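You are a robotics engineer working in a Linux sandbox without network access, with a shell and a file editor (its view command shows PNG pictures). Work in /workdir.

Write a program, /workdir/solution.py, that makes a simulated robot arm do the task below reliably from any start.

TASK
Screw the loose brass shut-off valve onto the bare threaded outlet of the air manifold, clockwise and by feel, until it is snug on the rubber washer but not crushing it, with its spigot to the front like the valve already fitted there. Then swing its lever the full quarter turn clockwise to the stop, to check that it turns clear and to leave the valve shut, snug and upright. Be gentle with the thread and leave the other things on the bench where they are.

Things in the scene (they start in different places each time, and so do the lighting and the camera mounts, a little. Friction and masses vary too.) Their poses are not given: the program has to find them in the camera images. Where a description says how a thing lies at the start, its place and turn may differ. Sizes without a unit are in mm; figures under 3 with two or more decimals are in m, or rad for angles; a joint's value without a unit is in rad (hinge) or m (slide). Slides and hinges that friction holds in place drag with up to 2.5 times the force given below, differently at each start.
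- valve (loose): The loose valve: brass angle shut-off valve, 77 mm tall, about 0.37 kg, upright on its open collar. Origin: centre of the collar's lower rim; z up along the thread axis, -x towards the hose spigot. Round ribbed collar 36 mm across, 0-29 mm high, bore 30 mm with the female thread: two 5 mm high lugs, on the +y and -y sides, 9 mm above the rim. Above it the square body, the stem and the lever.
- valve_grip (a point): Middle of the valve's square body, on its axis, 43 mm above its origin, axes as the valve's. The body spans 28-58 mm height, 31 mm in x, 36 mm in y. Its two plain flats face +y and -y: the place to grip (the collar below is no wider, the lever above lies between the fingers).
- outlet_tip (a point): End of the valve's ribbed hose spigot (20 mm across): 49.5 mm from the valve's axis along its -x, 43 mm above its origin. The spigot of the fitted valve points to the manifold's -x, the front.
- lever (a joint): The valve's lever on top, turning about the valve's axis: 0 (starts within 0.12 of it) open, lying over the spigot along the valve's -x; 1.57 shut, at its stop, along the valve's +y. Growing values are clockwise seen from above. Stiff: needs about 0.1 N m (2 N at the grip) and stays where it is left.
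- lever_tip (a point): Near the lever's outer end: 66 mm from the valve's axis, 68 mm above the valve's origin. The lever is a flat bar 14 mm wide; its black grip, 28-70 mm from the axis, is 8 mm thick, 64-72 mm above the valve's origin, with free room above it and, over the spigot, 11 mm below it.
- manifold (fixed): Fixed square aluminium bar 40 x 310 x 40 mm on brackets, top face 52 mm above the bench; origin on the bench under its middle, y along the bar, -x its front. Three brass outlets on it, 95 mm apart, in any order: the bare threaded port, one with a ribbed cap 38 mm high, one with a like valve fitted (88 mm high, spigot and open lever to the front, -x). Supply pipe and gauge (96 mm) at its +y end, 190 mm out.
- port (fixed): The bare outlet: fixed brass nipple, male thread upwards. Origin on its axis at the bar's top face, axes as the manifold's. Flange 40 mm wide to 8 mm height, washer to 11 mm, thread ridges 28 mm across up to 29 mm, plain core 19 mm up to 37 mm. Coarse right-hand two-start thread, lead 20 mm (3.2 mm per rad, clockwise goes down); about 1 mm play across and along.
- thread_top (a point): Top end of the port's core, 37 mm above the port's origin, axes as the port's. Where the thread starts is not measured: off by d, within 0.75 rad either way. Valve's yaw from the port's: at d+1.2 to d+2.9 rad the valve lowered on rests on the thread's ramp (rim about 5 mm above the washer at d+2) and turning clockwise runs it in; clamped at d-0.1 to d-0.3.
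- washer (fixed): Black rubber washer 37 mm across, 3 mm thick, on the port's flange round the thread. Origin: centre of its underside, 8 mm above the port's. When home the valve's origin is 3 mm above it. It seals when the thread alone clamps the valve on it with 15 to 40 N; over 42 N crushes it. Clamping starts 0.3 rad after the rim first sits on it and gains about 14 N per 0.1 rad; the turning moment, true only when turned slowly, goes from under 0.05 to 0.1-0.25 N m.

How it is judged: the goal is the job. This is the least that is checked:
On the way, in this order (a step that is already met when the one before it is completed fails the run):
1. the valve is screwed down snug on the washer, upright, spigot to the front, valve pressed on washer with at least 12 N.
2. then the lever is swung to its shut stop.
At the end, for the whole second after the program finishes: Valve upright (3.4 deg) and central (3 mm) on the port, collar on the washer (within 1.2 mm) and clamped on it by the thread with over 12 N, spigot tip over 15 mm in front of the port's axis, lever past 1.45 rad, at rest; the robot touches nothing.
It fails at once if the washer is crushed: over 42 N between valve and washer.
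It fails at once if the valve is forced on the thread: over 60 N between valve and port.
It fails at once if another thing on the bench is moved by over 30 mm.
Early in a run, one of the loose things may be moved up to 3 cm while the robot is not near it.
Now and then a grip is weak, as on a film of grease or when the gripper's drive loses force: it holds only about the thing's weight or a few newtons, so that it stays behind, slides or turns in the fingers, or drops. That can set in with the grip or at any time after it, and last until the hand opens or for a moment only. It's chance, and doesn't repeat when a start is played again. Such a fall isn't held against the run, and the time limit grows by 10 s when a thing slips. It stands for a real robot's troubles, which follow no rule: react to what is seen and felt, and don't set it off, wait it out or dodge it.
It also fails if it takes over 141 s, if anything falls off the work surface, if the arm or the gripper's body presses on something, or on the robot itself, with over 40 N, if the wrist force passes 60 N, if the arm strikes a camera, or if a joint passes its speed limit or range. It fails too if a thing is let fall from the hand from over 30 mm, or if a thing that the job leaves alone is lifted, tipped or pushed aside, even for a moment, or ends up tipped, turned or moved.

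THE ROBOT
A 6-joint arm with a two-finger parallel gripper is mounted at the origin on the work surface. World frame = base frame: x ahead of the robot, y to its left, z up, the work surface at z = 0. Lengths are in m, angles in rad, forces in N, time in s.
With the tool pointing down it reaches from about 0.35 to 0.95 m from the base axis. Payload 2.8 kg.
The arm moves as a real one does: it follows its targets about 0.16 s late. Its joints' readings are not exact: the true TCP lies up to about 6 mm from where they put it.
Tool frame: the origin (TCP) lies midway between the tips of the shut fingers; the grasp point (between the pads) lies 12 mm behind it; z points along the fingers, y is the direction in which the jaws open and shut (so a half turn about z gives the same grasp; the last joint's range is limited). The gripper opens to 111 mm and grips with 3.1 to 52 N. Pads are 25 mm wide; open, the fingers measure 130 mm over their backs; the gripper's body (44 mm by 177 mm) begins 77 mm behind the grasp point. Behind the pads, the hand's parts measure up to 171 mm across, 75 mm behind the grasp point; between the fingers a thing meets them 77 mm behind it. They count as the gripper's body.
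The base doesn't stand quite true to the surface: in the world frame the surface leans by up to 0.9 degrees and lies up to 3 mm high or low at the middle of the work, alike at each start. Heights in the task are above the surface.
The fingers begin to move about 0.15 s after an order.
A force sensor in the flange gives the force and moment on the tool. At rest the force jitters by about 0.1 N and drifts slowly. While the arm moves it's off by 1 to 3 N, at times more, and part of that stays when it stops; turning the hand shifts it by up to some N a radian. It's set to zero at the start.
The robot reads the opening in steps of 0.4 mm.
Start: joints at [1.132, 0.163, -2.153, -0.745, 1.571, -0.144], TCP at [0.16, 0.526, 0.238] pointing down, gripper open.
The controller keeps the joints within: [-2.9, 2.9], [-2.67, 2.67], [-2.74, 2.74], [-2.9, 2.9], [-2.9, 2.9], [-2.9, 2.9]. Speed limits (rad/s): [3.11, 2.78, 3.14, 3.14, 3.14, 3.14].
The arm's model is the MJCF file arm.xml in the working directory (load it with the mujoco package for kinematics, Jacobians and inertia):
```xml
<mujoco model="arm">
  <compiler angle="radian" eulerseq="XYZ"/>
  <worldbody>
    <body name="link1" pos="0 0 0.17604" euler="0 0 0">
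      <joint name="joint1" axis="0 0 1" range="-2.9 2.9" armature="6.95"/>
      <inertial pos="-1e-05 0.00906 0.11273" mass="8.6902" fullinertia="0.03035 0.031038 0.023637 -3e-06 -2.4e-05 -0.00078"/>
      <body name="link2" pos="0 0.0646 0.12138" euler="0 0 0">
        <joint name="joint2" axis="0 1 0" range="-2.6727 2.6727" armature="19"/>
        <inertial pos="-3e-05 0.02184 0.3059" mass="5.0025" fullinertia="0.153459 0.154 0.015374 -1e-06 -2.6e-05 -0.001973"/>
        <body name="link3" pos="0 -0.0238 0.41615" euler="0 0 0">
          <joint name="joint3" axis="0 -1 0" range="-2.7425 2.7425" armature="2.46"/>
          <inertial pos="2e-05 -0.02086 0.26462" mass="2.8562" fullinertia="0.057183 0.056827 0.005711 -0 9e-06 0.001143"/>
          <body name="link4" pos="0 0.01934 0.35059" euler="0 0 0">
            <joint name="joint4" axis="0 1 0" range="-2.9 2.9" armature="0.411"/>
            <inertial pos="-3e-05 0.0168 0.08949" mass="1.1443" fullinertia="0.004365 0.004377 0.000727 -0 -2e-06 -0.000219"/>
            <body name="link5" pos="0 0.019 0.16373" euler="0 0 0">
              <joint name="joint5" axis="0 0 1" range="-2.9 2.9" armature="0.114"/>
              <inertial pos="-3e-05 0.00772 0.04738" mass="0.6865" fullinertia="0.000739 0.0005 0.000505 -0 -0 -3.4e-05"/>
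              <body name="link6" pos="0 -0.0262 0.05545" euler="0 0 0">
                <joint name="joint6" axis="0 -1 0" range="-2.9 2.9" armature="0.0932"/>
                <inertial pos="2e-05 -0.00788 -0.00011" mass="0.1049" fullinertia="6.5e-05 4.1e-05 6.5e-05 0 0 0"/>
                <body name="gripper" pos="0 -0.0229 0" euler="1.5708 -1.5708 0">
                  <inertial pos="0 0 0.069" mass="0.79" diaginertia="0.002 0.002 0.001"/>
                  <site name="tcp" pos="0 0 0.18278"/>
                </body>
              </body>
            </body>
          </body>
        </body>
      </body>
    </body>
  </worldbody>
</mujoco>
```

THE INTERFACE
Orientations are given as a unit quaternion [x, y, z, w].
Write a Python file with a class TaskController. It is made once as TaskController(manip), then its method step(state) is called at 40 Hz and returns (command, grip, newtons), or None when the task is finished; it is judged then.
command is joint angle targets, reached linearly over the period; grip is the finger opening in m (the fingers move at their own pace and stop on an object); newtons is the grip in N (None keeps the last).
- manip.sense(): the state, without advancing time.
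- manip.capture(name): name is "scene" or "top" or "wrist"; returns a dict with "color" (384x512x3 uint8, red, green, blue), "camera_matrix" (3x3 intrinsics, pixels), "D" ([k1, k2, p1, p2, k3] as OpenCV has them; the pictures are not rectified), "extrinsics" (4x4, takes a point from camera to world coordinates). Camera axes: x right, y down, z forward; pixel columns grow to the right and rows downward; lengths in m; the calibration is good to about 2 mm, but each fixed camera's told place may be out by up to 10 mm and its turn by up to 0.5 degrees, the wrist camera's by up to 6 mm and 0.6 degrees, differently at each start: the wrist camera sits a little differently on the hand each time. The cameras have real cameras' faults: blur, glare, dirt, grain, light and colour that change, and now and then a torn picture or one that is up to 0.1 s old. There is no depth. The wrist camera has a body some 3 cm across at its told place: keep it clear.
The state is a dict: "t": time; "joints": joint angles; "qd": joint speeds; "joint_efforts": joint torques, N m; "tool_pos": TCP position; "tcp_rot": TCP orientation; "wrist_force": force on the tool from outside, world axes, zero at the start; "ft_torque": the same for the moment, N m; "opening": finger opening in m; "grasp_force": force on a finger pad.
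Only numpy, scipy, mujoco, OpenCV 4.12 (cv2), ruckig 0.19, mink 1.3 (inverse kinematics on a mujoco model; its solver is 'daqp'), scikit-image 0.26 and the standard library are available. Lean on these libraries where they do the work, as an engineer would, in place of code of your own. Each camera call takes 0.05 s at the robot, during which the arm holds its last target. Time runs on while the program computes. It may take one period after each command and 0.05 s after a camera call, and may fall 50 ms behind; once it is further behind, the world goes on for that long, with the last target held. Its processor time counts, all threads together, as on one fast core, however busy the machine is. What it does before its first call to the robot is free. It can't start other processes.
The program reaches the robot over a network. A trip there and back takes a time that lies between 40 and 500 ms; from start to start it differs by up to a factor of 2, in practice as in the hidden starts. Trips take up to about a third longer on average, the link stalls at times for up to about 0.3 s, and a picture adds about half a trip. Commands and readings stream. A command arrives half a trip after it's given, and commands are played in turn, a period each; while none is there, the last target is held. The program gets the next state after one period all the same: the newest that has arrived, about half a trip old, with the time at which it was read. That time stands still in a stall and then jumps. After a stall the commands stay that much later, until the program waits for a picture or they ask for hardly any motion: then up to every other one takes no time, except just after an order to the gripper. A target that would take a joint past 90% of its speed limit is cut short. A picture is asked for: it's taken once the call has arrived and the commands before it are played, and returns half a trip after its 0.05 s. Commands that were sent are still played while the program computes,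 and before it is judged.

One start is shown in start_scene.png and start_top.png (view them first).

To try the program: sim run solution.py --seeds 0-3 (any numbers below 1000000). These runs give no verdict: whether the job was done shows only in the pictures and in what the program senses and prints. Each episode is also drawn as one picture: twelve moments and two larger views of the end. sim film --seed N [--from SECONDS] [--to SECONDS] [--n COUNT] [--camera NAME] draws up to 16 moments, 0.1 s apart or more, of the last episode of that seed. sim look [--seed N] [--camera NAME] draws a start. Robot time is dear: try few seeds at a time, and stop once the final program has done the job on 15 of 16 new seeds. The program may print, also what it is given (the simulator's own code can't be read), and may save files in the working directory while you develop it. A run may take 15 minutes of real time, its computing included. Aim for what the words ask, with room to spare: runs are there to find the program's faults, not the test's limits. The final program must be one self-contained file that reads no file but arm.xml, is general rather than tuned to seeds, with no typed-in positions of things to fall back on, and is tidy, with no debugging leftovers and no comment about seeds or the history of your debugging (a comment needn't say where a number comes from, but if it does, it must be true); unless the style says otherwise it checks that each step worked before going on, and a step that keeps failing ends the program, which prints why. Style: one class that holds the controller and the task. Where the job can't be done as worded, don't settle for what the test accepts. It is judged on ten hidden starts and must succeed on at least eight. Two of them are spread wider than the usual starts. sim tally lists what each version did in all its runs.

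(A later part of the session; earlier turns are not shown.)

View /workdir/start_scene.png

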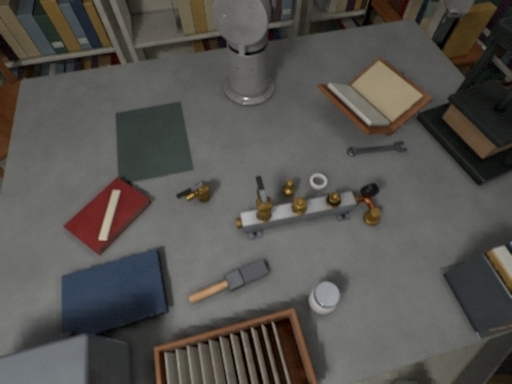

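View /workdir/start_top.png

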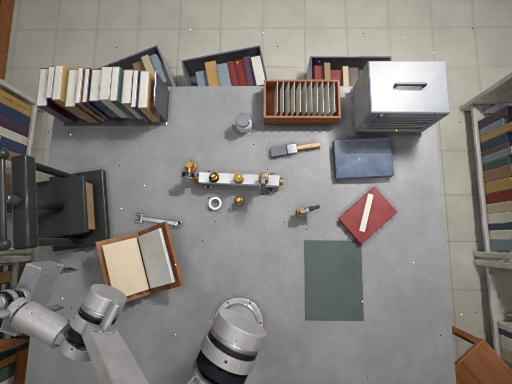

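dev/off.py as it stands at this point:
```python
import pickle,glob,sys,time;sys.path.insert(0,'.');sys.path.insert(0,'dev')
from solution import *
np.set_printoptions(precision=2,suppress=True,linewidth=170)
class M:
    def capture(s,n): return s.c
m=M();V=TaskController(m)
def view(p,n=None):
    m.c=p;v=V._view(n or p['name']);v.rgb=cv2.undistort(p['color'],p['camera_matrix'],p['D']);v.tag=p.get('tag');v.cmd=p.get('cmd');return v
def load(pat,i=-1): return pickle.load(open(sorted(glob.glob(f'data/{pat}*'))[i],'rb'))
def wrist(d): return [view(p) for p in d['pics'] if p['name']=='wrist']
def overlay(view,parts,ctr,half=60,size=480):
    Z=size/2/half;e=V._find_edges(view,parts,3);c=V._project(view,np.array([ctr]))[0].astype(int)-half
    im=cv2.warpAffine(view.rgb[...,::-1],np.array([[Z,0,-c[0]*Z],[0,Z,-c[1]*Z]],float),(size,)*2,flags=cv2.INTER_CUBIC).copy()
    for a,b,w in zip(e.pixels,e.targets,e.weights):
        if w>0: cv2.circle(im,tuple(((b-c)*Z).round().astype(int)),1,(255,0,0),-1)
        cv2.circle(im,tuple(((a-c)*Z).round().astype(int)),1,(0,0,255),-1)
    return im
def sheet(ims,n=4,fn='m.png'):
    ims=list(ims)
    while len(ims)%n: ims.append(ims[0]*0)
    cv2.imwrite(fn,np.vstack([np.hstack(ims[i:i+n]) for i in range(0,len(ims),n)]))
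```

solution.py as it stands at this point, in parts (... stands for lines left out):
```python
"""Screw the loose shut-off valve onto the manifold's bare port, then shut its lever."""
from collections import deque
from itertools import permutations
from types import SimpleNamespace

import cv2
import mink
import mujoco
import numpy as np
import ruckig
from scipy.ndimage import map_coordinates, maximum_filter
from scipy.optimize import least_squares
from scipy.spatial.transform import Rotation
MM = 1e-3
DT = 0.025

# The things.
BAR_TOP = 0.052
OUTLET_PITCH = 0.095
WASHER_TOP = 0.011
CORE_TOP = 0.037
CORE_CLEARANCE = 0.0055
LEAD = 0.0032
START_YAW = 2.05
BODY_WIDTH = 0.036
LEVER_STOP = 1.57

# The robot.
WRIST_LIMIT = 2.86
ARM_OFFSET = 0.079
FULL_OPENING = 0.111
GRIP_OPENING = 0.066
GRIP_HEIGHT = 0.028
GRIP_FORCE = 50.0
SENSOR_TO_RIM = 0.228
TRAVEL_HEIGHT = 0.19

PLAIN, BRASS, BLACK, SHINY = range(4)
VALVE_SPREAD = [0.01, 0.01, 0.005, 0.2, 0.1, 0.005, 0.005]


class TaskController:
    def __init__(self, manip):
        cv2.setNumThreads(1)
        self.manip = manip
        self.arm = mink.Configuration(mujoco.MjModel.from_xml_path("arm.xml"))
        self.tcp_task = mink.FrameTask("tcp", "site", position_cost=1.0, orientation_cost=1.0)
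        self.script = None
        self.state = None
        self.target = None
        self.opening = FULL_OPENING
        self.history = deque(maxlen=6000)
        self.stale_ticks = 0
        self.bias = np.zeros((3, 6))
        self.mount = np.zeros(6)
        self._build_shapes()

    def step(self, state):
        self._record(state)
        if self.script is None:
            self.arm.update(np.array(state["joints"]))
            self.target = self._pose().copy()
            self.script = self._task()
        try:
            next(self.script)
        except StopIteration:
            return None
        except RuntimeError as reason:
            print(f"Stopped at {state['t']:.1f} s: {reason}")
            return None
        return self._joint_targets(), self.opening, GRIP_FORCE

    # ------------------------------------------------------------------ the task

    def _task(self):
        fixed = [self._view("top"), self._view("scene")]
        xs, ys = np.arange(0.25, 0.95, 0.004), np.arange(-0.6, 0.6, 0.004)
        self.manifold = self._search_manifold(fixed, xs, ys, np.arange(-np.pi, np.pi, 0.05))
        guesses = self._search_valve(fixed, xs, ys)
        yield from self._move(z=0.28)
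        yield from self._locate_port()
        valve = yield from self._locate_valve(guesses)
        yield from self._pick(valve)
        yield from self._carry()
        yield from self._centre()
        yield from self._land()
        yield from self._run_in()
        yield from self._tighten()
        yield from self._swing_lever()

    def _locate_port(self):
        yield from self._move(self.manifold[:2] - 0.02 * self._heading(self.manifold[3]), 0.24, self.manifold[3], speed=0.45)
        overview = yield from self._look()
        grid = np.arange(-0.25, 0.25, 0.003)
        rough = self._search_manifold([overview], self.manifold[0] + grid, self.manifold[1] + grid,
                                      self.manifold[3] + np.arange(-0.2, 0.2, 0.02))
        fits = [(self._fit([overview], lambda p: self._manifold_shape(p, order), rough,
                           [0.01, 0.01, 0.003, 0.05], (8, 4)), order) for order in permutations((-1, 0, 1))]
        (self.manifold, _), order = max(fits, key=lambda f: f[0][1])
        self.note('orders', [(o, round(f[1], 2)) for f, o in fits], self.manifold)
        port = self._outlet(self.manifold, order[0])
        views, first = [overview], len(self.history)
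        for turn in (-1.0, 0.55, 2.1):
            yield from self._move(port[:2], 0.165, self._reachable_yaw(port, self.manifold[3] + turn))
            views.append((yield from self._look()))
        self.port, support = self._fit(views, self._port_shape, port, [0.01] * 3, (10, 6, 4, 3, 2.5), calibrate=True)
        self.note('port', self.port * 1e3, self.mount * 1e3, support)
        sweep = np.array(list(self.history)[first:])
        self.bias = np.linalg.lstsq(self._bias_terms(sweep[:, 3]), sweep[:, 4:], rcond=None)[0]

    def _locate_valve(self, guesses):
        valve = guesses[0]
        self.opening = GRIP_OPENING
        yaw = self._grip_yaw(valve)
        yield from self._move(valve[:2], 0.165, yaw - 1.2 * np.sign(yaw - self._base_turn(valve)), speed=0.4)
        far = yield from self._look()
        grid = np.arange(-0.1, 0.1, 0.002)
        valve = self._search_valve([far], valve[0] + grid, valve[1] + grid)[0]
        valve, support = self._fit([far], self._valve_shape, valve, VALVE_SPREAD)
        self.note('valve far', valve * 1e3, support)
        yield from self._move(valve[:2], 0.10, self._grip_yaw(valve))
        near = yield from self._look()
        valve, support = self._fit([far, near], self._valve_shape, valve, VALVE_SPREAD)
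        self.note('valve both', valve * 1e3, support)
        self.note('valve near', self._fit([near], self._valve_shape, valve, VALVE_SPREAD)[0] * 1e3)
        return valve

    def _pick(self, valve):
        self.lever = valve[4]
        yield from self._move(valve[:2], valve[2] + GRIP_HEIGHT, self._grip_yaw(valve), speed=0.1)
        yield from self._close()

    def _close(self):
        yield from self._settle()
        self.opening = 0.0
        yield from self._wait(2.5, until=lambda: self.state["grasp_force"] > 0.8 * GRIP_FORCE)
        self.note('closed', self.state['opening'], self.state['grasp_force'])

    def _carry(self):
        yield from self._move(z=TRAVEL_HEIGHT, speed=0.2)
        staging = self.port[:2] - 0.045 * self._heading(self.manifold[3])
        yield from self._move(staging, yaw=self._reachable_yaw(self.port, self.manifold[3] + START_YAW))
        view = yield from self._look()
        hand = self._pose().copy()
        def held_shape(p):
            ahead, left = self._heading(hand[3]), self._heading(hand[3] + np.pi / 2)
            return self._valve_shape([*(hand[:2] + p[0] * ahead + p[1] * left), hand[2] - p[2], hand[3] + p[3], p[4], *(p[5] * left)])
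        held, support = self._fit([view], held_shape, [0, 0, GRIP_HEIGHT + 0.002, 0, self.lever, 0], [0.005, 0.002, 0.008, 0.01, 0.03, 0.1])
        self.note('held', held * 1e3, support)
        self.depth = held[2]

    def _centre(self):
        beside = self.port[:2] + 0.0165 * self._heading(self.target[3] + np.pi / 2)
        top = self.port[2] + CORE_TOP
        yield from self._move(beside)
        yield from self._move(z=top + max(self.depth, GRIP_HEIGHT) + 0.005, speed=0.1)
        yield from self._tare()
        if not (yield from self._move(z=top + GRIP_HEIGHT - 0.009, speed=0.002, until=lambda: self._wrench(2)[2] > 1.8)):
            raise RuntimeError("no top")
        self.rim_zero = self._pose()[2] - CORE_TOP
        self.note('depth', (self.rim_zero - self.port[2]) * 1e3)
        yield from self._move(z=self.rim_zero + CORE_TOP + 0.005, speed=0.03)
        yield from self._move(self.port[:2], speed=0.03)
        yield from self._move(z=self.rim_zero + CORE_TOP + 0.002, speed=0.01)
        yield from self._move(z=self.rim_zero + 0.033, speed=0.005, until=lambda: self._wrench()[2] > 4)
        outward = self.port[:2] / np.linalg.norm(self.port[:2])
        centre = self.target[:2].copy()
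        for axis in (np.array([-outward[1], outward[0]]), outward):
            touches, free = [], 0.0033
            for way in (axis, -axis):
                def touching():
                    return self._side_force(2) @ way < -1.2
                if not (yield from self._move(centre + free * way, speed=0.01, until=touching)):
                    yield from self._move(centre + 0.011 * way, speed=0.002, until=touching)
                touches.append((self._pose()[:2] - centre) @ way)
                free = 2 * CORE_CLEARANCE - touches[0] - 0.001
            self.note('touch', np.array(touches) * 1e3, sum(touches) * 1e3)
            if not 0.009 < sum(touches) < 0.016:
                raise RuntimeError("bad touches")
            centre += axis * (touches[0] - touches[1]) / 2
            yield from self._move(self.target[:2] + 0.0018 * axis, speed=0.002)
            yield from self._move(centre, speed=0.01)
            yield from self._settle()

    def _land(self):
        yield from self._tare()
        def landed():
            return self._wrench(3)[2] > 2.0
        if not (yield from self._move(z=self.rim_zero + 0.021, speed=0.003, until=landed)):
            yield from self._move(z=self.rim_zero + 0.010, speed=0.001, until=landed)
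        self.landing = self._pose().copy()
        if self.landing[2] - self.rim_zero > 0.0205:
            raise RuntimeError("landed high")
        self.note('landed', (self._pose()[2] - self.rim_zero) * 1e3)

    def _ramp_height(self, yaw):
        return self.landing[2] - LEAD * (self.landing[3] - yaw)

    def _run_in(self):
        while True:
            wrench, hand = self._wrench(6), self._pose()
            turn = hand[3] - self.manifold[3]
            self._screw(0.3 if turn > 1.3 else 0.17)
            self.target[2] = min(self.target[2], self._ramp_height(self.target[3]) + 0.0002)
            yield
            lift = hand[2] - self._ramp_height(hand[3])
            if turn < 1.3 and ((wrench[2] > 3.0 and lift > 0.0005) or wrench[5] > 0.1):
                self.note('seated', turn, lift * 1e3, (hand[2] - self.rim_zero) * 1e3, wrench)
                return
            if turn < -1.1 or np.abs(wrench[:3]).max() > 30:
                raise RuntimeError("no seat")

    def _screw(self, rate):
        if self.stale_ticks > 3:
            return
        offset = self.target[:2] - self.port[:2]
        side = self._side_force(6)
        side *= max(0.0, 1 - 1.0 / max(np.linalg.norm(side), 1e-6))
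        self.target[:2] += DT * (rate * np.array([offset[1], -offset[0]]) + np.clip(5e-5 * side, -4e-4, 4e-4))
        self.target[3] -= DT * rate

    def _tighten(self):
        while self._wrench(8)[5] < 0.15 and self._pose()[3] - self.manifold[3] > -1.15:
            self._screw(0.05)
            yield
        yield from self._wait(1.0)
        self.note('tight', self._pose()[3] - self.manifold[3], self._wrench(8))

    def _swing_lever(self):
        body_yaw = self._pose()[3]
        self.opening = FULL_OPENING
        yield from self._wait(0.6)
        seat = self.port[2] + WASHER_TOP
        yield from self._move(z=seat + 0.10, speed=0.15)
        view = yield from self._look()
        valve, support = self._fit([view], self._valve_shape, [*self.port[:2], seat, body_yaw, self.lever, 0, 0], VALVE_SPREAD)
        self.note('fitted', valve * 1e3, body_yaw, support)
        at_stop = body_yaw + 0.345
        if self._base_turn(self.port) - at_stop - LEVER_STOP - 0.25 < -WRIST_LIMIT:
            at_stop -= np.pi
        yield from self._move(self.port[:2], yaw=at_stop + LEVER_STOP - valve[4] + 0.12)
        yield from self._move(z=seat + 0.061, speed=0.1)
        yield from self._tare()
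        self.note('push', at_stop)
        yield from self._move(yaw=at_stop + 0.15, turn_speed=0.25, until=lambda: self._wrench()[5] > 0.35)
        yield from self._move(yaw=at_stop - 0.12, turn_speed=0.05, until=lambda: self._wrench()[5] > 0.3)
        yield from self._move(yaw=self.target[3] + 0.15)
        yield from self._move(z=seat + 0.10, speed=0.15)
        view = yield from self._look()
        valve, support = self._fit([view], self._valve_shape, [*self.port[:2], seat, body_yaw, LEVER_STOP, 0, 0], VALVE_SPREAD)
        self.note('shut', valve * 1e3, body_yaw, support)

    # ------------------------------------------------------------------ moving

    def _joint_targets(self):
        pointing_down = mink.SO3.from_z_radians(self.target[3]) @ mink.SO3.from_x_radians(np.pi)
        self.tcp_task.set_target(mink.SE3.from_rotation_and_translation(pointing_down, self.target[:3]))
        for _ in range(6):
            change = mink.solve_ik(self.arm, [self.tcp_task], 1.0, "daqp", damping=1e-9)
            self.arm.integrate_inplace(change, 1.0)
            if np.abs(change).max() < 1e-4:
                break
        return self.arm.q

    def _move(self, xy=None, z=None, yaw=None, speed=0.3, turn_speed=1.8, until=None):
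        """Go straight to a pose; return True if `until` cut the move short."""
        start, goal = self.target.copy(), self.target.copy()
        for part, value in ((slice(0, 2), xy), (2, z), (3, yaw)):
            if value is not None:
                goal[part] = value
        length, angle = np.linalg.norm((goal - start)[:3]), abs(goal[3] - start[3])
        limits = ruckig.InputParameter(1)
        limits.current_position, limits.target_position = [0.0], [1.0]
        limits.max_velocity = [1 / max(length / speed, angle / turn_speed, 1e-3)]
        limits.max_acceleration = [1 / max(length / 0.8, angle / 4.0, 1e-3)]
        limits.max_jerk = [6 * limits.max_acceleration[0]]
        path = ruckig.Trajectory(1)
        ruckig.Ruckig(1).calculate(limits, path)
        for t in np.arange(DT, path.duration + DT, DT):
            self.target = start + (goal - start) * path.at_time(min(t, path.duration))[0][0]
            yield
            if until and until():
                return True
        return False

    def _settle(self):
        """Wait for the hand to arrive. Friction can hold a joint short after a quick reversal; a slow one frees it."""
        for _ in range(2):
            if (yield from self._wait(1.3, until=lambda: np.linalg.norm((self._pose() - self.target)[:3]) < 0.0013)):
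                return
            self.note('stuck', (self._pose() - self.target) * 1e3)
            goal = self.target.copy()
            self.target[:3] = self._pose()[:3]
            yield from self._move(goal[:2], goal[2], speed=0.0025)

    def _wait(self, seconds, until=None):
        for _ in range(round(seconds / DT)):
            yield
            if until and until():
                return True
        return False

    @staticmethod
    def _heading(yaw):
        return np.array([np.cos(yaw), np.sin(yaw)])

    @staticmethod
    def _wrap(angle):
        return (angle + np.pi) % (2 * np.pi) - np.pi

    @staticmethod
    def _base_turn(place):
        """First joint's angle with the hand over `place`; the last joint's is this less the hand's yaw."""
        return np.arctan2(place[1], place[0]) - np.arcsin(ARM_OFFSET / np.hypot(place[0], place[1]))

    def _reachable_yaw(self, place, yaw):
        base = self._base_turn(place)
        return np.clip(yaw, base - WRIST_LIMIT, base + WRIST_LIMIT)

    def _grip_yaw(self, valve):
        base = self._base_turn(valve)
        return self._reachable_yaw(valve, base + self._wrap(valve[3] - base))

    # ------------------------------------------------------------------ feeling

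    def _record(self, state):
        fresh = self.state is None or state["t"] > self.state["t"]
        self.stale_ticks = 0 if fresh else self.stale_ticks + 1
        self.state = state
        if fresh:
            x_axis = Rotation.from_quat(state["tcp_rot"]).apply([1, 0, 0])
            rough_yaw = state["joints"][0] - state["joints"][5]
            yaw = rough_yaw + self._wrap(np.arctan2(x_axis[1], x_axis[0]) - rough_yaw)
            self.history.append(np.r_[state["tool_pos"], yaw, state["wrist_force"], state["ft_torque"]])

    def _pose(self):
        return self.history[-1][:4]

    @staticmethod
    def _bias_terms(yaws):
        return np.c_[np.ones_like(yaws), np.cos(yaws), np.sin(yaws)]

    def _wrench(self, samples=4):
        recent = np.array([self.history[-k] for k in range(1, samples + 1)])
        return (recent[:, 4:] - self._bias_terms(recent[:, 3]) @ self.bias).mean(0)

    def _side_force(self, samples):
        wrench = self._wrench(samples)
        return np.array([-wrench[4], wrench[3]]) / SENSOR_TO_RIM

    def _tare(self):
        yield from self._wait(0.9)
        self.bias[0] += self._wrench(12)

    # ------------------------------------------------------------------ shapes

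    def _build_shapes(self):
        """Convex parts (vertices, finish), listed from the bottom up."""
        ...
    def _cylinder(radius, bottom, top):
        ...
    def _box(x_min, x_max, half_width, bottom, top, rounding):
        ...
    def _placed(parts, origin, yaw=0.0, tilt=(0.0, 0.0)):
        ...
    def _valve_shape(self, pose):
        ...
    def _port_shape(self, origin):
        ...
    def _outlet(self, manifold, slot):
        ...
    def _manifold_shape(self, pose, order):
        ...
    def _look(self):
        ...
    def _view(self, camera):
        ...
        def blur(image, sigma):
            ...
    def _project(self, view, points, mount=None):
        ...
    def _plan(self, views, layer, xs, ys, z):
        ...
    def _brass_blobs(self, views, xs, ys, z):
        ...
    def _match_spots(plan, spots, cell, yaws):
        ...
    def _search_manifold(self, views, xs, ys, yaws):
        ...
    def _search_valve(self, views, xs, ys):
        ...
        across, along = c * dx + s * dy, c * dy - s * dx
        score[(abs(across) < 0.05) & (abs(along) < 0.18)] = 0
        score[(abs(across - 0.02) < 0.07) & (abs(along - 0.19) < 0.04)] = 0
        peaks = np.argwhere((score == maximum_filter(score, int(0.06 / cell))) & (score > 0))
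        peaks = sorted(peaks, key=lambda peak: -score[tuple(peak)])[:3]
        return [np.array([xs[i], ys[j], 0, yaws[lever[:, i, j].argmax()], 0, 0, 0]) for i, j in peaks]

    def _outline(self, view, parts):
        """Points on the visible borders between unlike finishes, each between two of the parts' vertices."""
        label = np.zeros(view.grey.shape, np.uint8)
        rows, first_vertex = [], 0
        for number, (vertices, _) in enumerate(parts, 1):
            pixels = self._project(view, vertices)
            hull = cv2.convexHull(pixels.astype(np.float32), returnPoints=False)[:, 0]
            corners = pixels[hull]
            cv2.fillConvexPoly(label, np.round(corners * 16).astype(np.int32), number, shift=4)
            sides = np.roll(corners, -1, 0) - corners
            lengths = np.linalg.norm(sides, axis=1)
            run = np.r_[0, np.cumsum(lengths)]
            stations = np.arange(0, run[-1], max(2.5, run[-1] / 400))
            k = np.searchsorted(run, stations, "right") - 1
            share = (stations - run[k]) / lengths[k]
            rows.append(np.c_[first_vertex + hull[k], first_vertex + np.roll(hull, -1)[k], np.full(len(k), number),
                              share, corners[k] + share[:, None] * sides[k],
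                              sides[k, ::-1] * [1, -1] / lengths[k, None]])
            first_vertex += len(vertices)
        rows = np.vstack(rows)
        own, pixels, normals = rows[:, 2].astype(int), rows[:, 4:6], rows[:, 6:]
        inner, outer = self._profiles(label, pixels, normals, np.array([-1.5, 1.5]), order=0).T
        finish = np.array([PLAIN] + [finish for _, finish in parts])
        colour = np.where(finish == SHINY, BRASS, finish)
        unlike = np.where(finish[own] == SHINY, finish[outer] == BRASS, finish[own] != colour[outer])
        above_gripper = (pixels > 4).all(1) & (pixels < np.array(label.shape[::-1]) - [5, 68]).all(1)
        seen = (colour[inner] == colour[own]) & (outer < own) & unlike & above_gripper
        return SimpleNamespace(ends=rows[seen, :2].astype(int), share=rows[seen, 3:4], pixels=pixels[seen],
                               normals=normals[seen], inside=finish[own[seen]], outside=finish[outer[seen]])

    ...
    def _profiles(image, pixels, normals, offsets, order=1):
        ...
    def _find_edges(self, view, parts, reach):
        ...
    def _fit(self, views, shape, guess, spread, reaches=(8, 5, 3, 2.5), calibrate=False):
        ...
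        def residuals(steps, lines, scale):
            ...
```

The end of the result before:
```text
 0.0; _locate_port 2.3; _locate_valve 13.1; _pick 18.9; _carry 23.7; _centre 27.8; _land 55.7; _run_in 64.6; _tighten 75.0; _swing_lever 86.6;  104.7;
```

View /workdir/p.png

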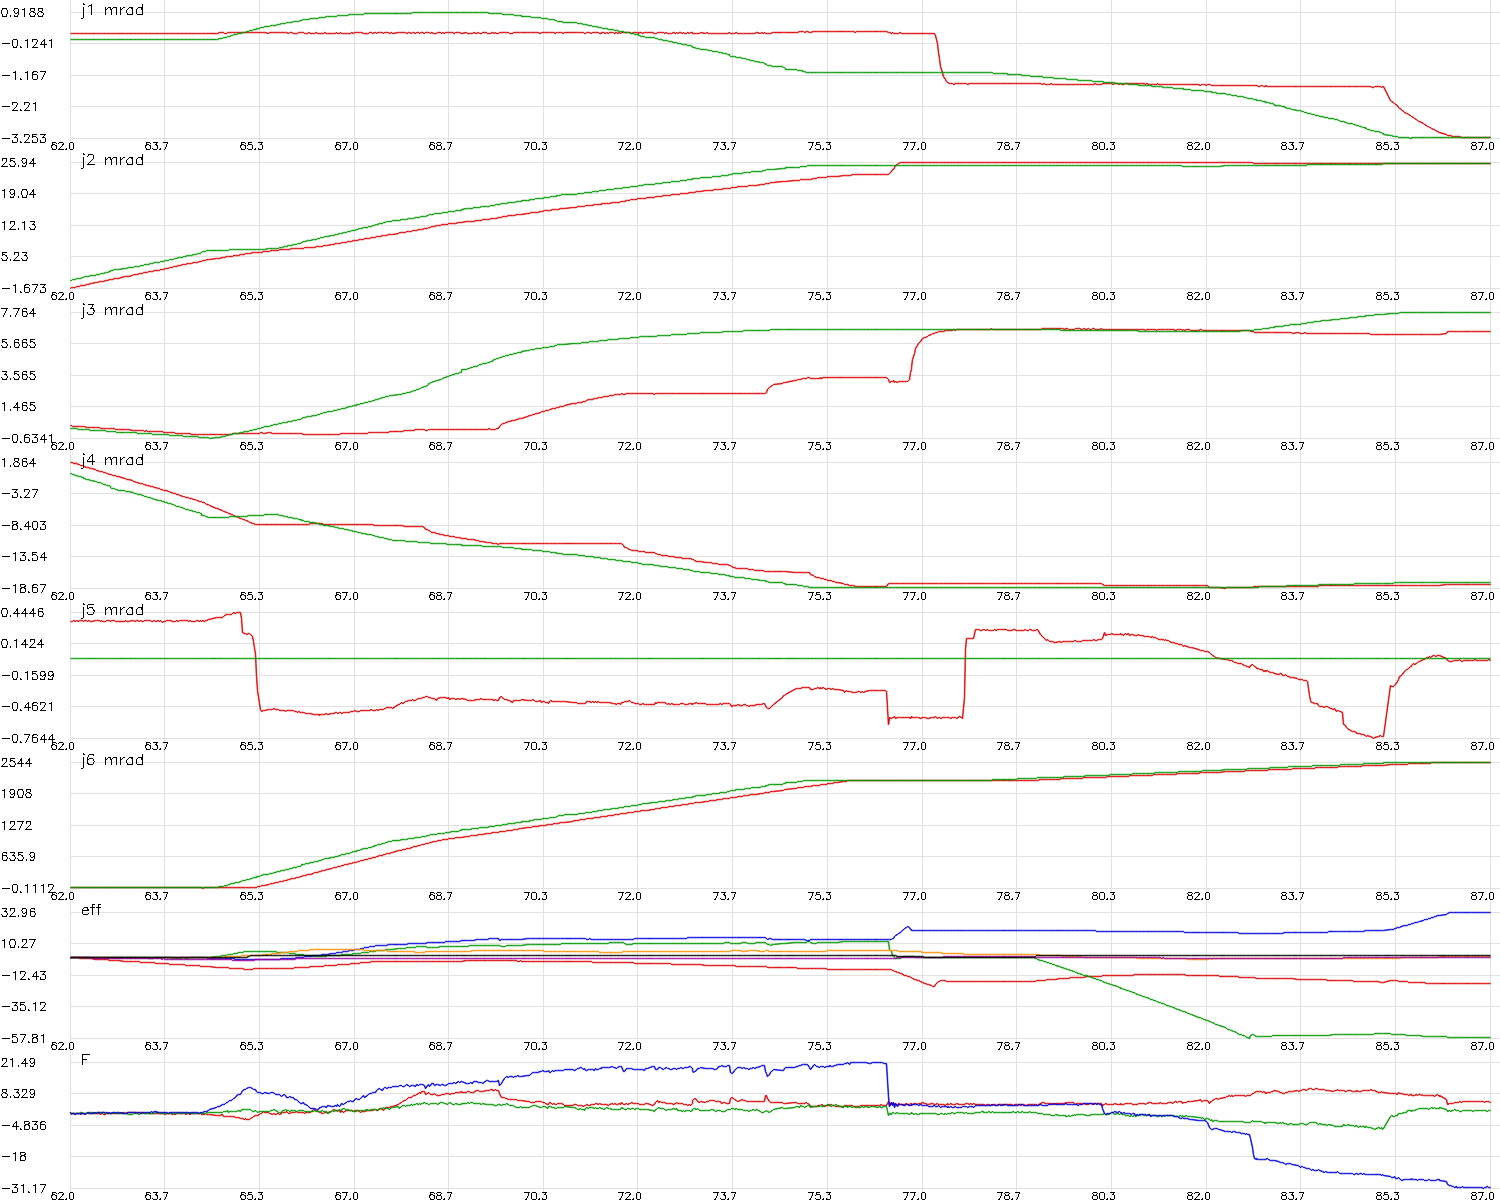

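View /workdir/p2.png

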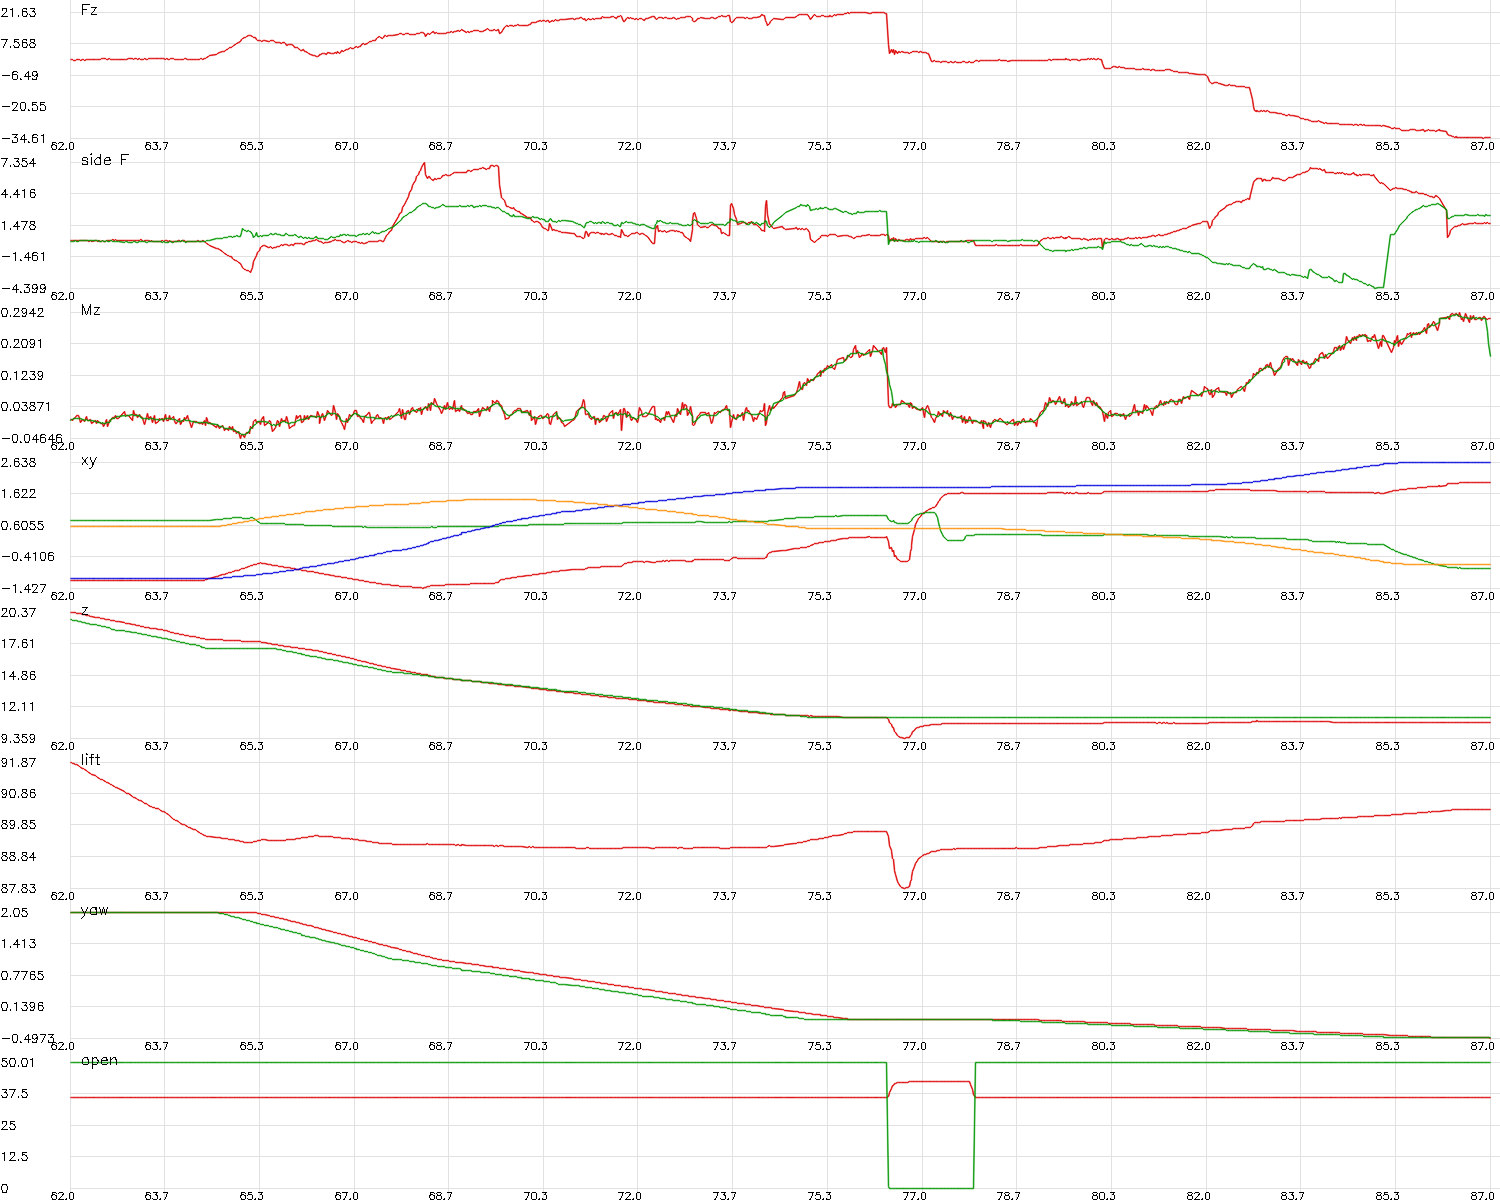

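```bash
cd /workdir; python - <<'EOF'
s=open('solution.py').read()
def rep(a,b):
    global s
    assert a in s,a
    s=s.replace(a,b)
def between(a,b,new):
    global s
    i=s.index(a);j=s.index(b,i);s=s[:i]+new+s[j:]
between("    def _task(self):","    # ------------------------------------------------------------------ moving",'''    def _task(self):
        fixed_views = [self._view("top"), self._view("scene")]
        self.manifold = self._search_manifold(fixed_views, *WORK_AREA, np.arange(-np.pi, np.pi, 0.05))
        guesses = self._search_valve(fixed_views, *WORK_AREA)
        yield from self._move(z=0.28)
        yield from self._locate_port()
        for _ in range(4):
            valve = yield from self._locate_valve(guesses)
            if abs(self._wrap(valve[3] - self._grip_yaw(valve))) > 0.03:
                valve = yield from self._turn_on_bench(valve)
            elif ((yield from self._pick(valve, self._grip_yaw(valve))) and (yield from self._carry(valve))
                  and (yield from self._touch_core()) and (yield from self._centre())
                  and (yield from self._land()) and (yield from self._run_in())):
                break
            else:
                yield from self._put_back(valve)
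            guesses = [valve]
        else:
            raise RuntimeError("could not get the valve onto the thread")
        yield from self._tighten()
        yield from self._shut_lever()

    def _locate_port(self):
        """Find the bare port, and calibrate the wrist camera and the force sensor by turning the hand over it."""
        grid = np.arange(-0.25, 0.25, 0.003)
        for attempt in range(3):
            yield from self._move(self.manifold[:2] - (0.02 + 0.03 * attempt) * self._heading(self.manifold[3]), 0.24,
                                  self.manifold[3], speed=0.45)
            overview = yield from self._look()
            rough = self._search_manifold([overview], self.manifold[0] + grid, self.manifold[1] + grid,
                                          self.manifold[3] + np.arange(-0.2, 0.2, 0.02))
            manifold, port = self._identify_outlets(overview, rough)
            views, first = [overview], len(self.history)
            for turn in (-1.0, 0.55, 2.1):
                yield from self._move(port[:2], LOOK_HEIGHT, self._reachable_yaw(port, manifold[3] + turn))
                views.append((yield from self._look()))
            self.mount = np.zeros(6)
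            port, support = self._fit(views, self._port_shape, port, [0.01] * 3, (10, 6, 4, 3, 2.5), calibrate=True)
            self.note('port', port * 1e3, self.mount * 1e3, support)
            if support > 0.42:
                self.manifold, self.port = manifold, port
                sweep = np.array(self.history[first:])
                self.bias = np.linalg.lstsq(self._bias_terms(sweep[:, 3]), sweep[:, 4:], rcond=None)[0]
                return
        raise RuntimeError("cannot make out the bare port")

    def _locate_valve(self, guesses):
        """Pose of the valve standing on the bench, from two close looks."""
        self.opening = GRIP_OPENING
        for _ in range(2):
            for guess in guesses:
                valve = yield from self._inspect(guess)
                if valve is not None:
                    return valve
            yield from self._move(z=0.3)
            yield from self._move(*self.parking, speed=0.45)
            yield from self._wait(0.3)
            guesses = self._search_valve([self._view("top"), self._view("scene")], *WORK_AREA)
        raise RuntimeError("cannot find the loose valve standing upright")

    def _inspect(self, guess):
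        grid = np.arange(-0.1, 0.1, 0.002)
        yaw = self._grip_yaw(guess)
        yield from self._move(z=max(self.target[2], LOOK_HEIGHT))
        yield from self._move(guess[:2], 0.19, yaw - 1.2 * np.sign(yaw - self._base_turn(guess)), speed=0.4)
        far = yield from self._look()
        fits = [self._fit([far], self._valve_shape, rough, VALVE_SPREAD)
                for rough in self._search_valve([far], guess[0] + grid, guess[1] + grid)]
        valve, support = max(fits, key=lambda fit: fit[1], default=(None, 0))
        self.note('valve far', [(f[0][:4] * 1e3, round(f[1], 2)) for f in fits])
        if support < 0.4:
            return None
        yield from self._move(valve[:2], yaw=self._grip_yaw(valve), z=0.11)
        near = yield from self._look()
        valve, support = self._fit([far, near], self._valve_shape, valve, VALVE_SPREAD, (10, 6, 4, 3, 2.5))
        self.note('valve both', valve * 1e3, support)
        return valve if support > 0.4 else None

    def _turn_on_bench(self, valve):
        """The last joint cannot reach this yaw: take the valve the other way round and stand it at a better one."""
        base = self._base_turn(valve)
        if (yield from self._pick(valve, base + self._wrap(valve[3] + np.pi - base))):
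            valve = np.r_[valve[:3], base + 2.4, valve[4:]]
            yield from self._move(z=self.target[2] + 0.008, speed=0.05)
            yield from self._move(yaw=valve[3] - np.pi, turn_speed=1.0)
        yield from self._set_down(valve)
        return valve

    def _pick(self, valve, yaw):
        yield from self._move(valve[:2], yaw=yaw)
        yield from self._move(z=valve[2] + GRIP_HEIGHT, speed=0.1)
        yield from self._settle()
        return (yield from self._grip())

    def _grip(self):
        for _ in range(3):
            self.opening, self.grip_force = 0.0, FIRM_GRIP
            if (yield from self._wait(2.0, until=self._holding)):
                return True
            self.note('poor grip', self.state['opening'], self.state['grasp_force'])
            yield from self._release(BODY_WIDTH + 0.012)
        return False

    def _release(self, opening):
        self.opening = opening
        yield from self._wait(2.5, until=lambda: self.state["opening"] > min(opening - 0.002, BODY_WIDTH + 0.015))

    def _carry(self, valve):
        """Bring the valve to the front of the port and check there that it still sits square in the fingers."""
        def lost():
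            return not self._holding()

        front = self.port[:2] - 0.045 * self._heading(self.manifold[3])
        start_yaw = self._reachable_yaw(self.port, self.manifold[3] + START_YAW)
        if ((yield from self._move(z=TRAVEL_HEIGHT, speed=0.2, until=lost))
                or (yield from self._move(front, yaw=start_yaw, until=lost))):
            return self._failed("the grip gave way")
        view = yield from self._look()
        self.lever = valve[4]
        self.depth, pitch, support = self._fit_held_valve(view)
        self.note('held', self.depth * 1e3, pitch, support)
        if lost() or support < 0.25 or self.depth > GRIP_HEIGHT + 0.012 or abs(pitch) > 0.07:
            return self._failed("the valve has slipped in the fingers")
        return True

    def _touch_core(self):
        """Rest the collar's rim on the top of the core, to learn its height exactly."""
        top = self.port[2] + CORE_TOP
        yield from self._move(self.port[:2] + RIM_RADIUS * self._heading(self.target[3] + np.pi / 2))
        yield from self._move(z=top + max(self.depth - 0.002, GRIP_HEIGHT) + 0.004, speed=0.1)
        yield from self._tare()
        if not (yield from self._move(z=top + GRIP_HEIGHT - 0.007, speed=0.002,
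                                      until=lambda: self._wrench(2)[2] > 1.8)):
            return self._failed("the collar did not meet the core")
        self.rim_zero = self._pose()[2] - CORE_TOP
        self.note('depth', (self.rim_zero - self.port[2]) * 1e3)
        yield from self._move(z=self.rim_zero + CORE_TOP + 0.005, speed=0.03)
        yield from self._move(self.port[:2], speed=0.03)
        return self._holding() or self._failed("the grip gave way")

    def _centre(self):
        """With the plain core in the bore, feel for it on four sides and go to the middle."""
        yield from self._move(z=self.rim_zero + CORE_TOP + 0.001, speed=0.01)
        if (yield from self._move(z=self.rim_zero + 0.033, speed=0.005, until=lambda: self._wrench()[2] > 4)):
            return self._failed("the collar does not go over the core")
        outward = self.port[:2] / np.linalg.norm(self.port[:2])
        centre = self.port[:2].copy()
        for axis in (np.array([-outward[1], outward[0]]), outward):
            ahead = yield from self._probe(centre, axis, CORE_CLEARANCE - 0.002)
            behind = yield from self._probe(centre, -axis, 2 * CORE_CLEARANCE - ahead - 0.0005)
            self.note('touch', ahead * 1e3, behind * 1e3, (ahead + behind) * 1e3)
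            centre += axis * (ahead - behind) / 2
            yield from self._move(self.target[:2] + 0.0018 * axis, speed=0.002)
            yield from self._move(centre, speed=0.01)
            yield from self._settle()
            if abs(ahead + behind - 2 * CORE_CLEARANCE) > 0.003 or abs(ahead - behind) > 0.008 or not self._holding():
                return self._failed("the core is not felt where it should be")
        return True

    def _probe(self, centre, way, free):
        def touching():
            return self._side_force(2) @ way < -1.2

        if not (yield from self._move(centre + free * way, speed=0.01, until=touching)):
            yield from self._move(centre + 0.011 * way, speed=0.0023, until=touching)
        return (self._pose()[:2] - centre) @ way

    def _land(self):
        """Lower the lugs onto the thread's ramp. How high that is tells where the thread starts."""
        def landed():
            return self._wrench(3)[2] > 2.0

        yield from self._tare(0.6)
        if not (yield from self._move(z=self.rim_zero + 0.020, speed=0.004, until=landed)):
            yield from self._move(z=self.rim_zero + 0.011, speed=0.0012, until=landed)
        self.landing = self._pose().copy()
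        gap = self.landing[2] - self.rim_zero - WASHER_TOP
        self.seat_yaw = self.landing[3] - gap / LEAD
        self.note('landed', gap * 1e3, 'seat', self.seat_yaw - self.manifold[3])
        return 0.0015 < gap < 0.0095 or self._failed("the valve does not come to rest on the thread's ramp")

    def _run_in(self):
        """Follow the helix down, resting lightly on it, until the rim sits on the washer."""
        while self.target[3] > self.seat_yaw - 0.12:
            wrench, ahead = self._wrench(6), self.target[3] - self.seat_yaw
            if wrench[5] > 0.12 or np.abs(wrench[:3]).max() > 28:
                if ahead < 0.3:
                    break
                yield from self._unscrew()
                return self._failed("the thread binds")
            rate = np.clip(0.12 + 0.7 * ahead, 0.12, 0.4)
            offset, side = self.target[:2] - self.port[:2], self._side_force(6)
            side *= max(0.0, 1 - 1.5 / max(np.linalg.norm(side), 1e-6))
            drift = rate * np.array([offset[1], -offset[0]]) + np.clip(5e-5 * side, -4e-4, 4e-4)
            sink = LEAD * rate * np.clip(1.1 - wrench[2] / 10, 0, 1.6) * (ahead > -0.03)
            yield from self._advance([*drift, -sink, -rate])
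        yield from self._wait(0.5)
        self.note('seated', self._pose()[3] - self.seat_yaw, (self._pose()[2] - self.rim_zero) * 1e3, self._wrench(8))
        return True

    def _unscrew(self):
        yield from self._move(z=self.landing[2] + 0.001, yaw=self.landing[3], turn_speed=0.4,
                              until=lambda: abs(self._wrench()[2]) > 25)

    def _put_back(self, valve):
        """Stand the valve where it was picked up, if it is still in the hand."""
        if self.state["opening"] > 0.005 and np.linalg.norm(self.target[:2] - valve[:2]) > 0.002:
            if self.target[2] < self.port[2] + CORE_TOP + GRIP_HEIGHT + 0.012:
                yield from self._move(z=self.port[2] + CORE_TOP + GRIP_HEIGHT + 0.012, speed=0.02)
            yield from self._move(z=TRAVEL_HEIGHT, speed=0.2)
            yield from self._move(valve[:2], yaw=self._grip_yaw(valve))
        yield from self._set_down(valve)

    def _set_down(self, valve):
        """Under a light grip the valve slides in the fingers as it lands, and stands itself upright."""
        if self.state["opening"] > BODY_WIDTH - 0.004:
            yield from self._move(z=min(self.target[2], valve[2] + 0.062), speed=0.15)
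            self.grip_force = LIGHT_GRIP
            yield from self._move(z=valve[2] + GRIP_HEIGHT - 0.001, speed=0.025)
        elif self.state["opening"] > 0.005:
            yield from self._move(z=min(self.target[2], valve[2] + 0.08), speed=0.15)
            yield from self._tare()
            yield from self._move(z=valve[2] + 0.055, speed=0.003, until=lambda: self._wrench()[2] > 2.5)
        yield from self._wait(0.3)
        yield from self._release(GRIP_OPENING)

    def _regrip(self):
        """Let go so that the valve settles on the washer, and take it again without strain."""
        yield from self._release(BODY_WIDTH + 0.008)
        yield from self._tare(0.6)
        self.target[:3] = self._pose()[:3]
        if not (yield from self._grip()):
            raise RuntimeError("cannot grip the valve on the port")

    def _tighten(self):
        yield from self._regrip()
        while self._wrench(6)[5] < 0.36 and self._pose()[3] > self.seat_yaw - 0.6:
            yield from self._advance([0, 0, -LEAD * 0.05 * np.clip(0.5 - self._wrench(6)[2] / 8, 0, 2), -0.05])
        yield from self._wait(0.7)
        self.note('tight', self._pose()[3] - self.seat_yaw, self._wrench(8))

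    def _shut_lever(self):
        """Push the lever round with the side of one open finger, turning the hand about the valve's axis."""
        body_yaw, seat = self._pose()[3], self.port[2] + WASHER_TOP
        yield from self._release(FULL_OPENING)
        yield from self._move(self.port[:2], seat + 0.10, speed=0.15)
        view = yield from self._look()
        valve, support = self._fit([view], self._valve_shape, [*self.port[:2], seat, body_yaw, self.lever, 0, 0], VALVE_SPREAD)
        self.note('fitted', valve * 1e3, body_yaw, support)
        at_stop = body_yaw + FINGER_ANGLE
        if self._base_turn(self.port) - at_stop - LEVER_STOP - 0.25 < -WRIST_LIMIT:
            at_stop -= np.pi
        yield from self._move(yaw=at_stop + LEVER_STOP - self.lever + 0.13)
        yield from self._move(z=seat + 0.061, speed=0.1)
        yield from self._tare()
        self.note('push', at_stop)
        yield from self._move(yaw=at_stop + 0.06, turn_speed=0.4, until=lambda: self._wrench()[5] > 0.35)
        yield from self._wait(0.6)
        drag = self._wrench(12)[5]
        hit = yield from self._move(yaw=at_stop - 0.12, turn_speed=0.025, until=lambda: self._wrench(5)[5] > drag + 0.05)
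        self.note('stop', hit, drag, self._pose()[3] - at_stop)
        yield from self._move(yaw=self.target[3] + 0.15)
        yield from self._move(z=seat + 0.10, speed=0.15)
        view = yield from self._look()
        valve, support = self._fit([view], self._valve_shape, [*self.port[:2], seat, body_yaw, LEVER_STOP, 0, 0], VALVE_SPREAD)
        self.note('shut', valve * 1e3, body_yaw, support)

    def _failed(self, reason):
        print(f"Retrying at {self.state['t']:.1f} s: {reason}")
        return False

''')
rep("    def _settle(self):",'''    def _advance(self, velocity):
        """One period of motion by feel; none while the link has stalled and nothing new is felt."""
        if self.stale_ticks < 4:
            self.target = self.target + DT * np.array(velocity)
        yield

    def _settle(self):''')
rep("    def _pose(self):",'''    def _holding(self):
        return abs(self.state["opening"] - BODY_WIDTH) < 0.004 and self.state["grasp_force"] > 0.6 * FIRM_GRIP

    def _pose(self):''')
rep('''    def _tare(self):
        yield from self._wait(0.9)
        self.bias[0] += self._wrench(12)''','''    def _tare(self, seconds=0.9):
        yield from self._wait(seconds)
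        self.bias[0] += self._wrench(10)''')
rep("    def _outline(self",'''    def _identify_outlets(self, view, rough):
        """The manifold's pose and the port's origin, for the order of outlets that fits the view best."""
        best = None
        for order in permutations((-1, 0, 1)):
            pose, support = self._fit([view], lambda p: self._manifold_shape(p, order), rough,
                                      [0.01, 0.01, 0.003, 0.05], (8, 4))
            port = self._outlet(pose, order[0])
            score = support + 0.5 * self._fit([view], self._port_shape, port, [0.002] * 3, (3,))[1]
            self.note(' order', order, round(support, 2), round(score, 2))
            if best is None or score > best[0]:
                best = score, pose, port
        return best[1:]

    def _fit_held_valve(self, view):
        """How far the rim hangs below the fingertips, how the valve is pitched between the pads, and the support."""
        hand = self._pose()
        ahead, left = self._heading(hand[3]), self._heading(hand[3] + np.pi / 2)

        def shape(p):
            depth, pitch, x, y, lever = p
            rim = hand[:2] + (x - 0.043 * pitch) * ahead + y * left
            return self._valve_shape([*rim, hand[2] - depth, hand[3], lever, *(pitch * left)])

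        fits = [self._fit([view], shape, [GRIP_HEIGHT + slide, pitch, 0, 0, self.lever],
                          [0.008, 0.1, 0.004, 0.002, 0.03])
                for slide in (0.002, 0.016) for pitch in (0.0, -0.2)]
        held, support = max(fits, key=lambda fit: fit[1])
        return held[0], held[1], support

    def _outline(self''')
rep("GRIP_FORCE = 50.0\n","FIRM_GRIP = 50.0\nLIGHT_GRIP = 7.0\nFINGER_ANGLE = 0.345\nLOOK_HEIGHT = 0.165\nWORK_AREA = np.arange(0.25, 0.95, 0.004), np.arange(-0.6, 0.6, 0.004)\n")
rep("LEAD = 0.0032\n","LEAD = 0.0032\nRIM_RADIUS = 0.0165\n")
rep("self.opening, GRIP_FORCE","self.opening, self.grip_force")
rep("        self.history = deque(maxlen=6000)\n","        self.grip_force = FIRM_GRIP\n        self.history = []\n")
rep("from collections import deque\n","")
rep("            self.script = self._task()\n","            self.parking = self.target[:2].copy(), None, self.target[3]\n            self.script = self._task()\n")
rep("np.array([self.history[-k] for k in range(1, samples + 1)])","np.array(self.history[-samples:])")
open('solution.py','w').write(s)
EOF
cat > dev/x1.py <<'EOF'
_t=_Base._tighten
def _tighten(self):
    yield from _t(self)
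    y=self.target[3]
    while self.target[3]<y+.26:
        yield from self._advance([0,0,0,.05])
    yield from self._wait(.7)
    yield from _t(self)
TaskController._tighten=_tighten
EOF
cat > dev/t3.py <<'EOF'
from off import *
for f in sorted(glob.glob('data/e0*')):
    d=pickle.load(open(f,'rb'));vs=[view(d[n],n) for n in('top','scene')]
    V.manifold=V._search_manifold(vs,*WORK_AREA,np.arange(-np.pi,np.pi,.05));print(V.manifold,[c[[0,1,3]] for c in V._search_valve(vs,*WORK_AREA)])
EOF
cat solution.py dev/wrap.py dev/x1.py > dev/logged.py; sim run dev/logged.py --seeds 0,7,1
```

```text
seed 0: ran (97.31 s, 0.78 s of it while the program computed)
  peaks (forces smoothed over 0.04 s; joint_speed as a share of its limit): {'wrist_N': 19.6, 'joint_speed': 0.57}
  printed:
       4.7  order (-1, 0, 1) 0.3 0.51
       4.7  order (-1, 1, 0) 0.24 0.44
       4.7  order (0, -1, 1) 0.24 0.44
       4.7  order (0, 1, -1) 0.53 0.73
       4.7  order (1, -1, 0) 0.34 0.63
       4.7  order (1, 0, -1) 0.63 0.93
      11.8 port [603.342 191.929  53.555] [-0.823 -4.209 -1.036 -0.921  0.461  0.267] 0.6796149821192035
      15.4 valve far [(array([ 546.292, -174.225,    4.263,  -28.916]), 0.71), (array([  546.069,   -81.763,     1.612, -2793.59 ]), 0.06)]
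      17.8 valve both [ 546.618 -175.2      7.928  -28.981  117.98    -1.291    1.232] 0.692798439819956
      24.8 held 31.59047901342294 -0.018277797894181196 0.5365109115221653
      30.1 depth 28.839015347333408
      37.5 touch 6.2858112069780265 5.692732900435897 11.978544107413923
      43.8 touch 4.987533035908117 7.1475128561749 12.135045892083017
      51.4 landed 7.6734039115005475 seat -0.34750773537343865
      59.6 seated -0.11472109006847397 11.154961765122358 [ 7.951  2.277  4.16   0.738 -1.807  0.157]
      65.5 tight -0.2904099066501111 [ -1.907 -13.028   1.254  -2.714   0.194   0.429]
      78.8 tight -0.2668208489362248 [ -8.033 -12.322   8.868  -2.604   1.537   0.406]
      81.3 fitted [ 602.095  194.159   61.151 -819.629  123.233   -1.693   -0.105] -0.8346030752998451 0.6604864520679713
      84.7 push -0.48960307529984515
      93.6 stop True 0.2518746197109821 -0.029055065080047515
      95.7 shut [ 602.061  193.683   59.375 -845.709 1556.211   -0.689   -4.618] -0.8346030752998451 0.5072755452628623
    data/r_1799219792983.pkl
seed 7: ran (107.97 s, 0.72 s of it while the program computed)
  peaks (forces smoothed over 0.04 s; joint_speed as a share of its limit): {'wrist_N': 24.97, 'joint_speed': 0.57}
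  printed:
       5.1  order (-1, 0, 1) 0.37 0.74
       5.1  order (-1, 1, 0) 0.65 1.0
       5.1  order (0, -1, 1) 0.27 0.5
       5.1  order (0, 1, -1) 0.3 0.52
       5.1  order (1, -1, 0) 0.51 0.73
       5.1  order (1, 0, -1) 0.24 0.43
      12.9 port [505.779 149.36   52.825] [ 0.935 -0.266 -0.01   5.28   2.248  2.026] 0.7960084009883158
      17.1 valve far [(array([ 430.529, -394.731,    1.458, -716.339]), 0.75)]
      19.5 valve both [ 429.921 -395.909    5.946 -721.164  105.158   -1.978    2.623] 0.7198150312834333
      22.0 stuck [-0.542  0.452 -1.195 -0.216]
      28.5 held 27.277308687613516 -0.013909107255278897 0.49008820045470347
      35.0 depth 25.74604977526341
      42.7 touch 5.725912274923371 6.500956580528508 12.22686885545188
      50.0 touch 5.4484054055039 6.849173875846495 12.297579281350396
      60.0 landed 5.221370927232707 seat 0.41805881203191275
      66.4 seated -0.094423335788969 11.448726429463804 [ 0.948 -0.365 -2.965 -0.053 -0.056  0.001]
      73.9 tight -0.35096858258937824 [ 1.743 -1.917  5.125 -0.703 -0.482  0.437]
      88.7 tight -0.39526175844955524 [-7.641 -2.27  -4.921 -0.535  1.534  0.457]
      91.5 fitted [506.446 150.435  62.913 -89.49  128.855  -2.198   0.706] -0.10542836698040836 0.45930665170359164
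      94.8 push 0.2395716330195916
     103.9 stop True 0.14660667598483304 -0.030665713407108608
     106.2 shut [ 505.233  151.423   59.481  -65.286 1605.384    4.218   -2.895] -0.10542836698040836 0.5995500072592459
    data/r_1799219784950.pkl
seed 1: ran (105.46 s, 0.78 s of it while the program computed)
  peaks (forces smoothed over 0.04 s; joint_speed as a share of its limit): {'wrist_N': 14.59, 'joint_speed': 0.57}
  printed:
       5.1  order (-1, 0, 1) 0.61 0.92
       5.1  order (-1, 1, 0) 0.3 0.6
       5.1  order (0, -1, 1) 0.53 0.75
       5.1  order (0, 1, -1) 0.23 0.46
       5.1  order (1, -1, 0) 0.2 0.31
       5.1  order (1, 0, -1) 0.24 0.39
      13.0 port [628.139  99.121  53.91 ] [ 2.157 -2.721 -0.258  2.006  8.459 -0.826] 0.682894946679854
      16.9 valve far [(array([ 566.232, -278.287,    4.437,   72.758]), 0.74)]
      19.4 valve both [ 566.074 -278.669    5.391   82.63    20.119   -6.36    -0.073] 0.7305399088678413
      22.0 stuck [-1.106  0.632 -1.204 -0.116]
      27.8 held 29.118312064818372 -0.008041433125327459 0.5062934417579101
      34.3 depth 25.64368928354044
      42.0 touch 5.732113582048474 6.4854692423536475 12.21758282440212
      49.1 touch 5.303767304409188 6.741793057868535 12.045560362277723
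      59.3 landed 5.149603354849871 seat 0.4411501218799899
      65.5 seated -0.10323940599902559 11.322039917217156 [ 0.683 -0.623 -0.408 -0.037 -0.007 -0.016]
      72.9 tight -0.34534547280086925 [ 2.863 -1.097  5.185 -0.552 -0.485  0.46 ]
      86.4 tight -0.3175409156063043 [ 0.157 -0.211  9.937 -0.106 -0.08   0.457]
      89.1 fitted [626.587 100.245  62.135 214.326  33.237  -2.922  -1.666] 0.18094752572007228 0.616843104684322
      92.5 push 0.5259475257200723
     101.4 stop True 0.1558253746873363 -0.021226145828112664
     103.7 shut [ 626.698  100.774   61.114  214.139 1595.207    4.558   -1.836] 0.18094752572007228 0.6387810941609438
    data/r_1799219778614.pkl
seed 0 drawn, picture: /workdir/pics/film_28_0.png
seed 1 drawn, picture: /workdir/pics/film_28_1.png
seed 7 drawn, picture: /workdir/pics/film_28_7.png
3 run
```

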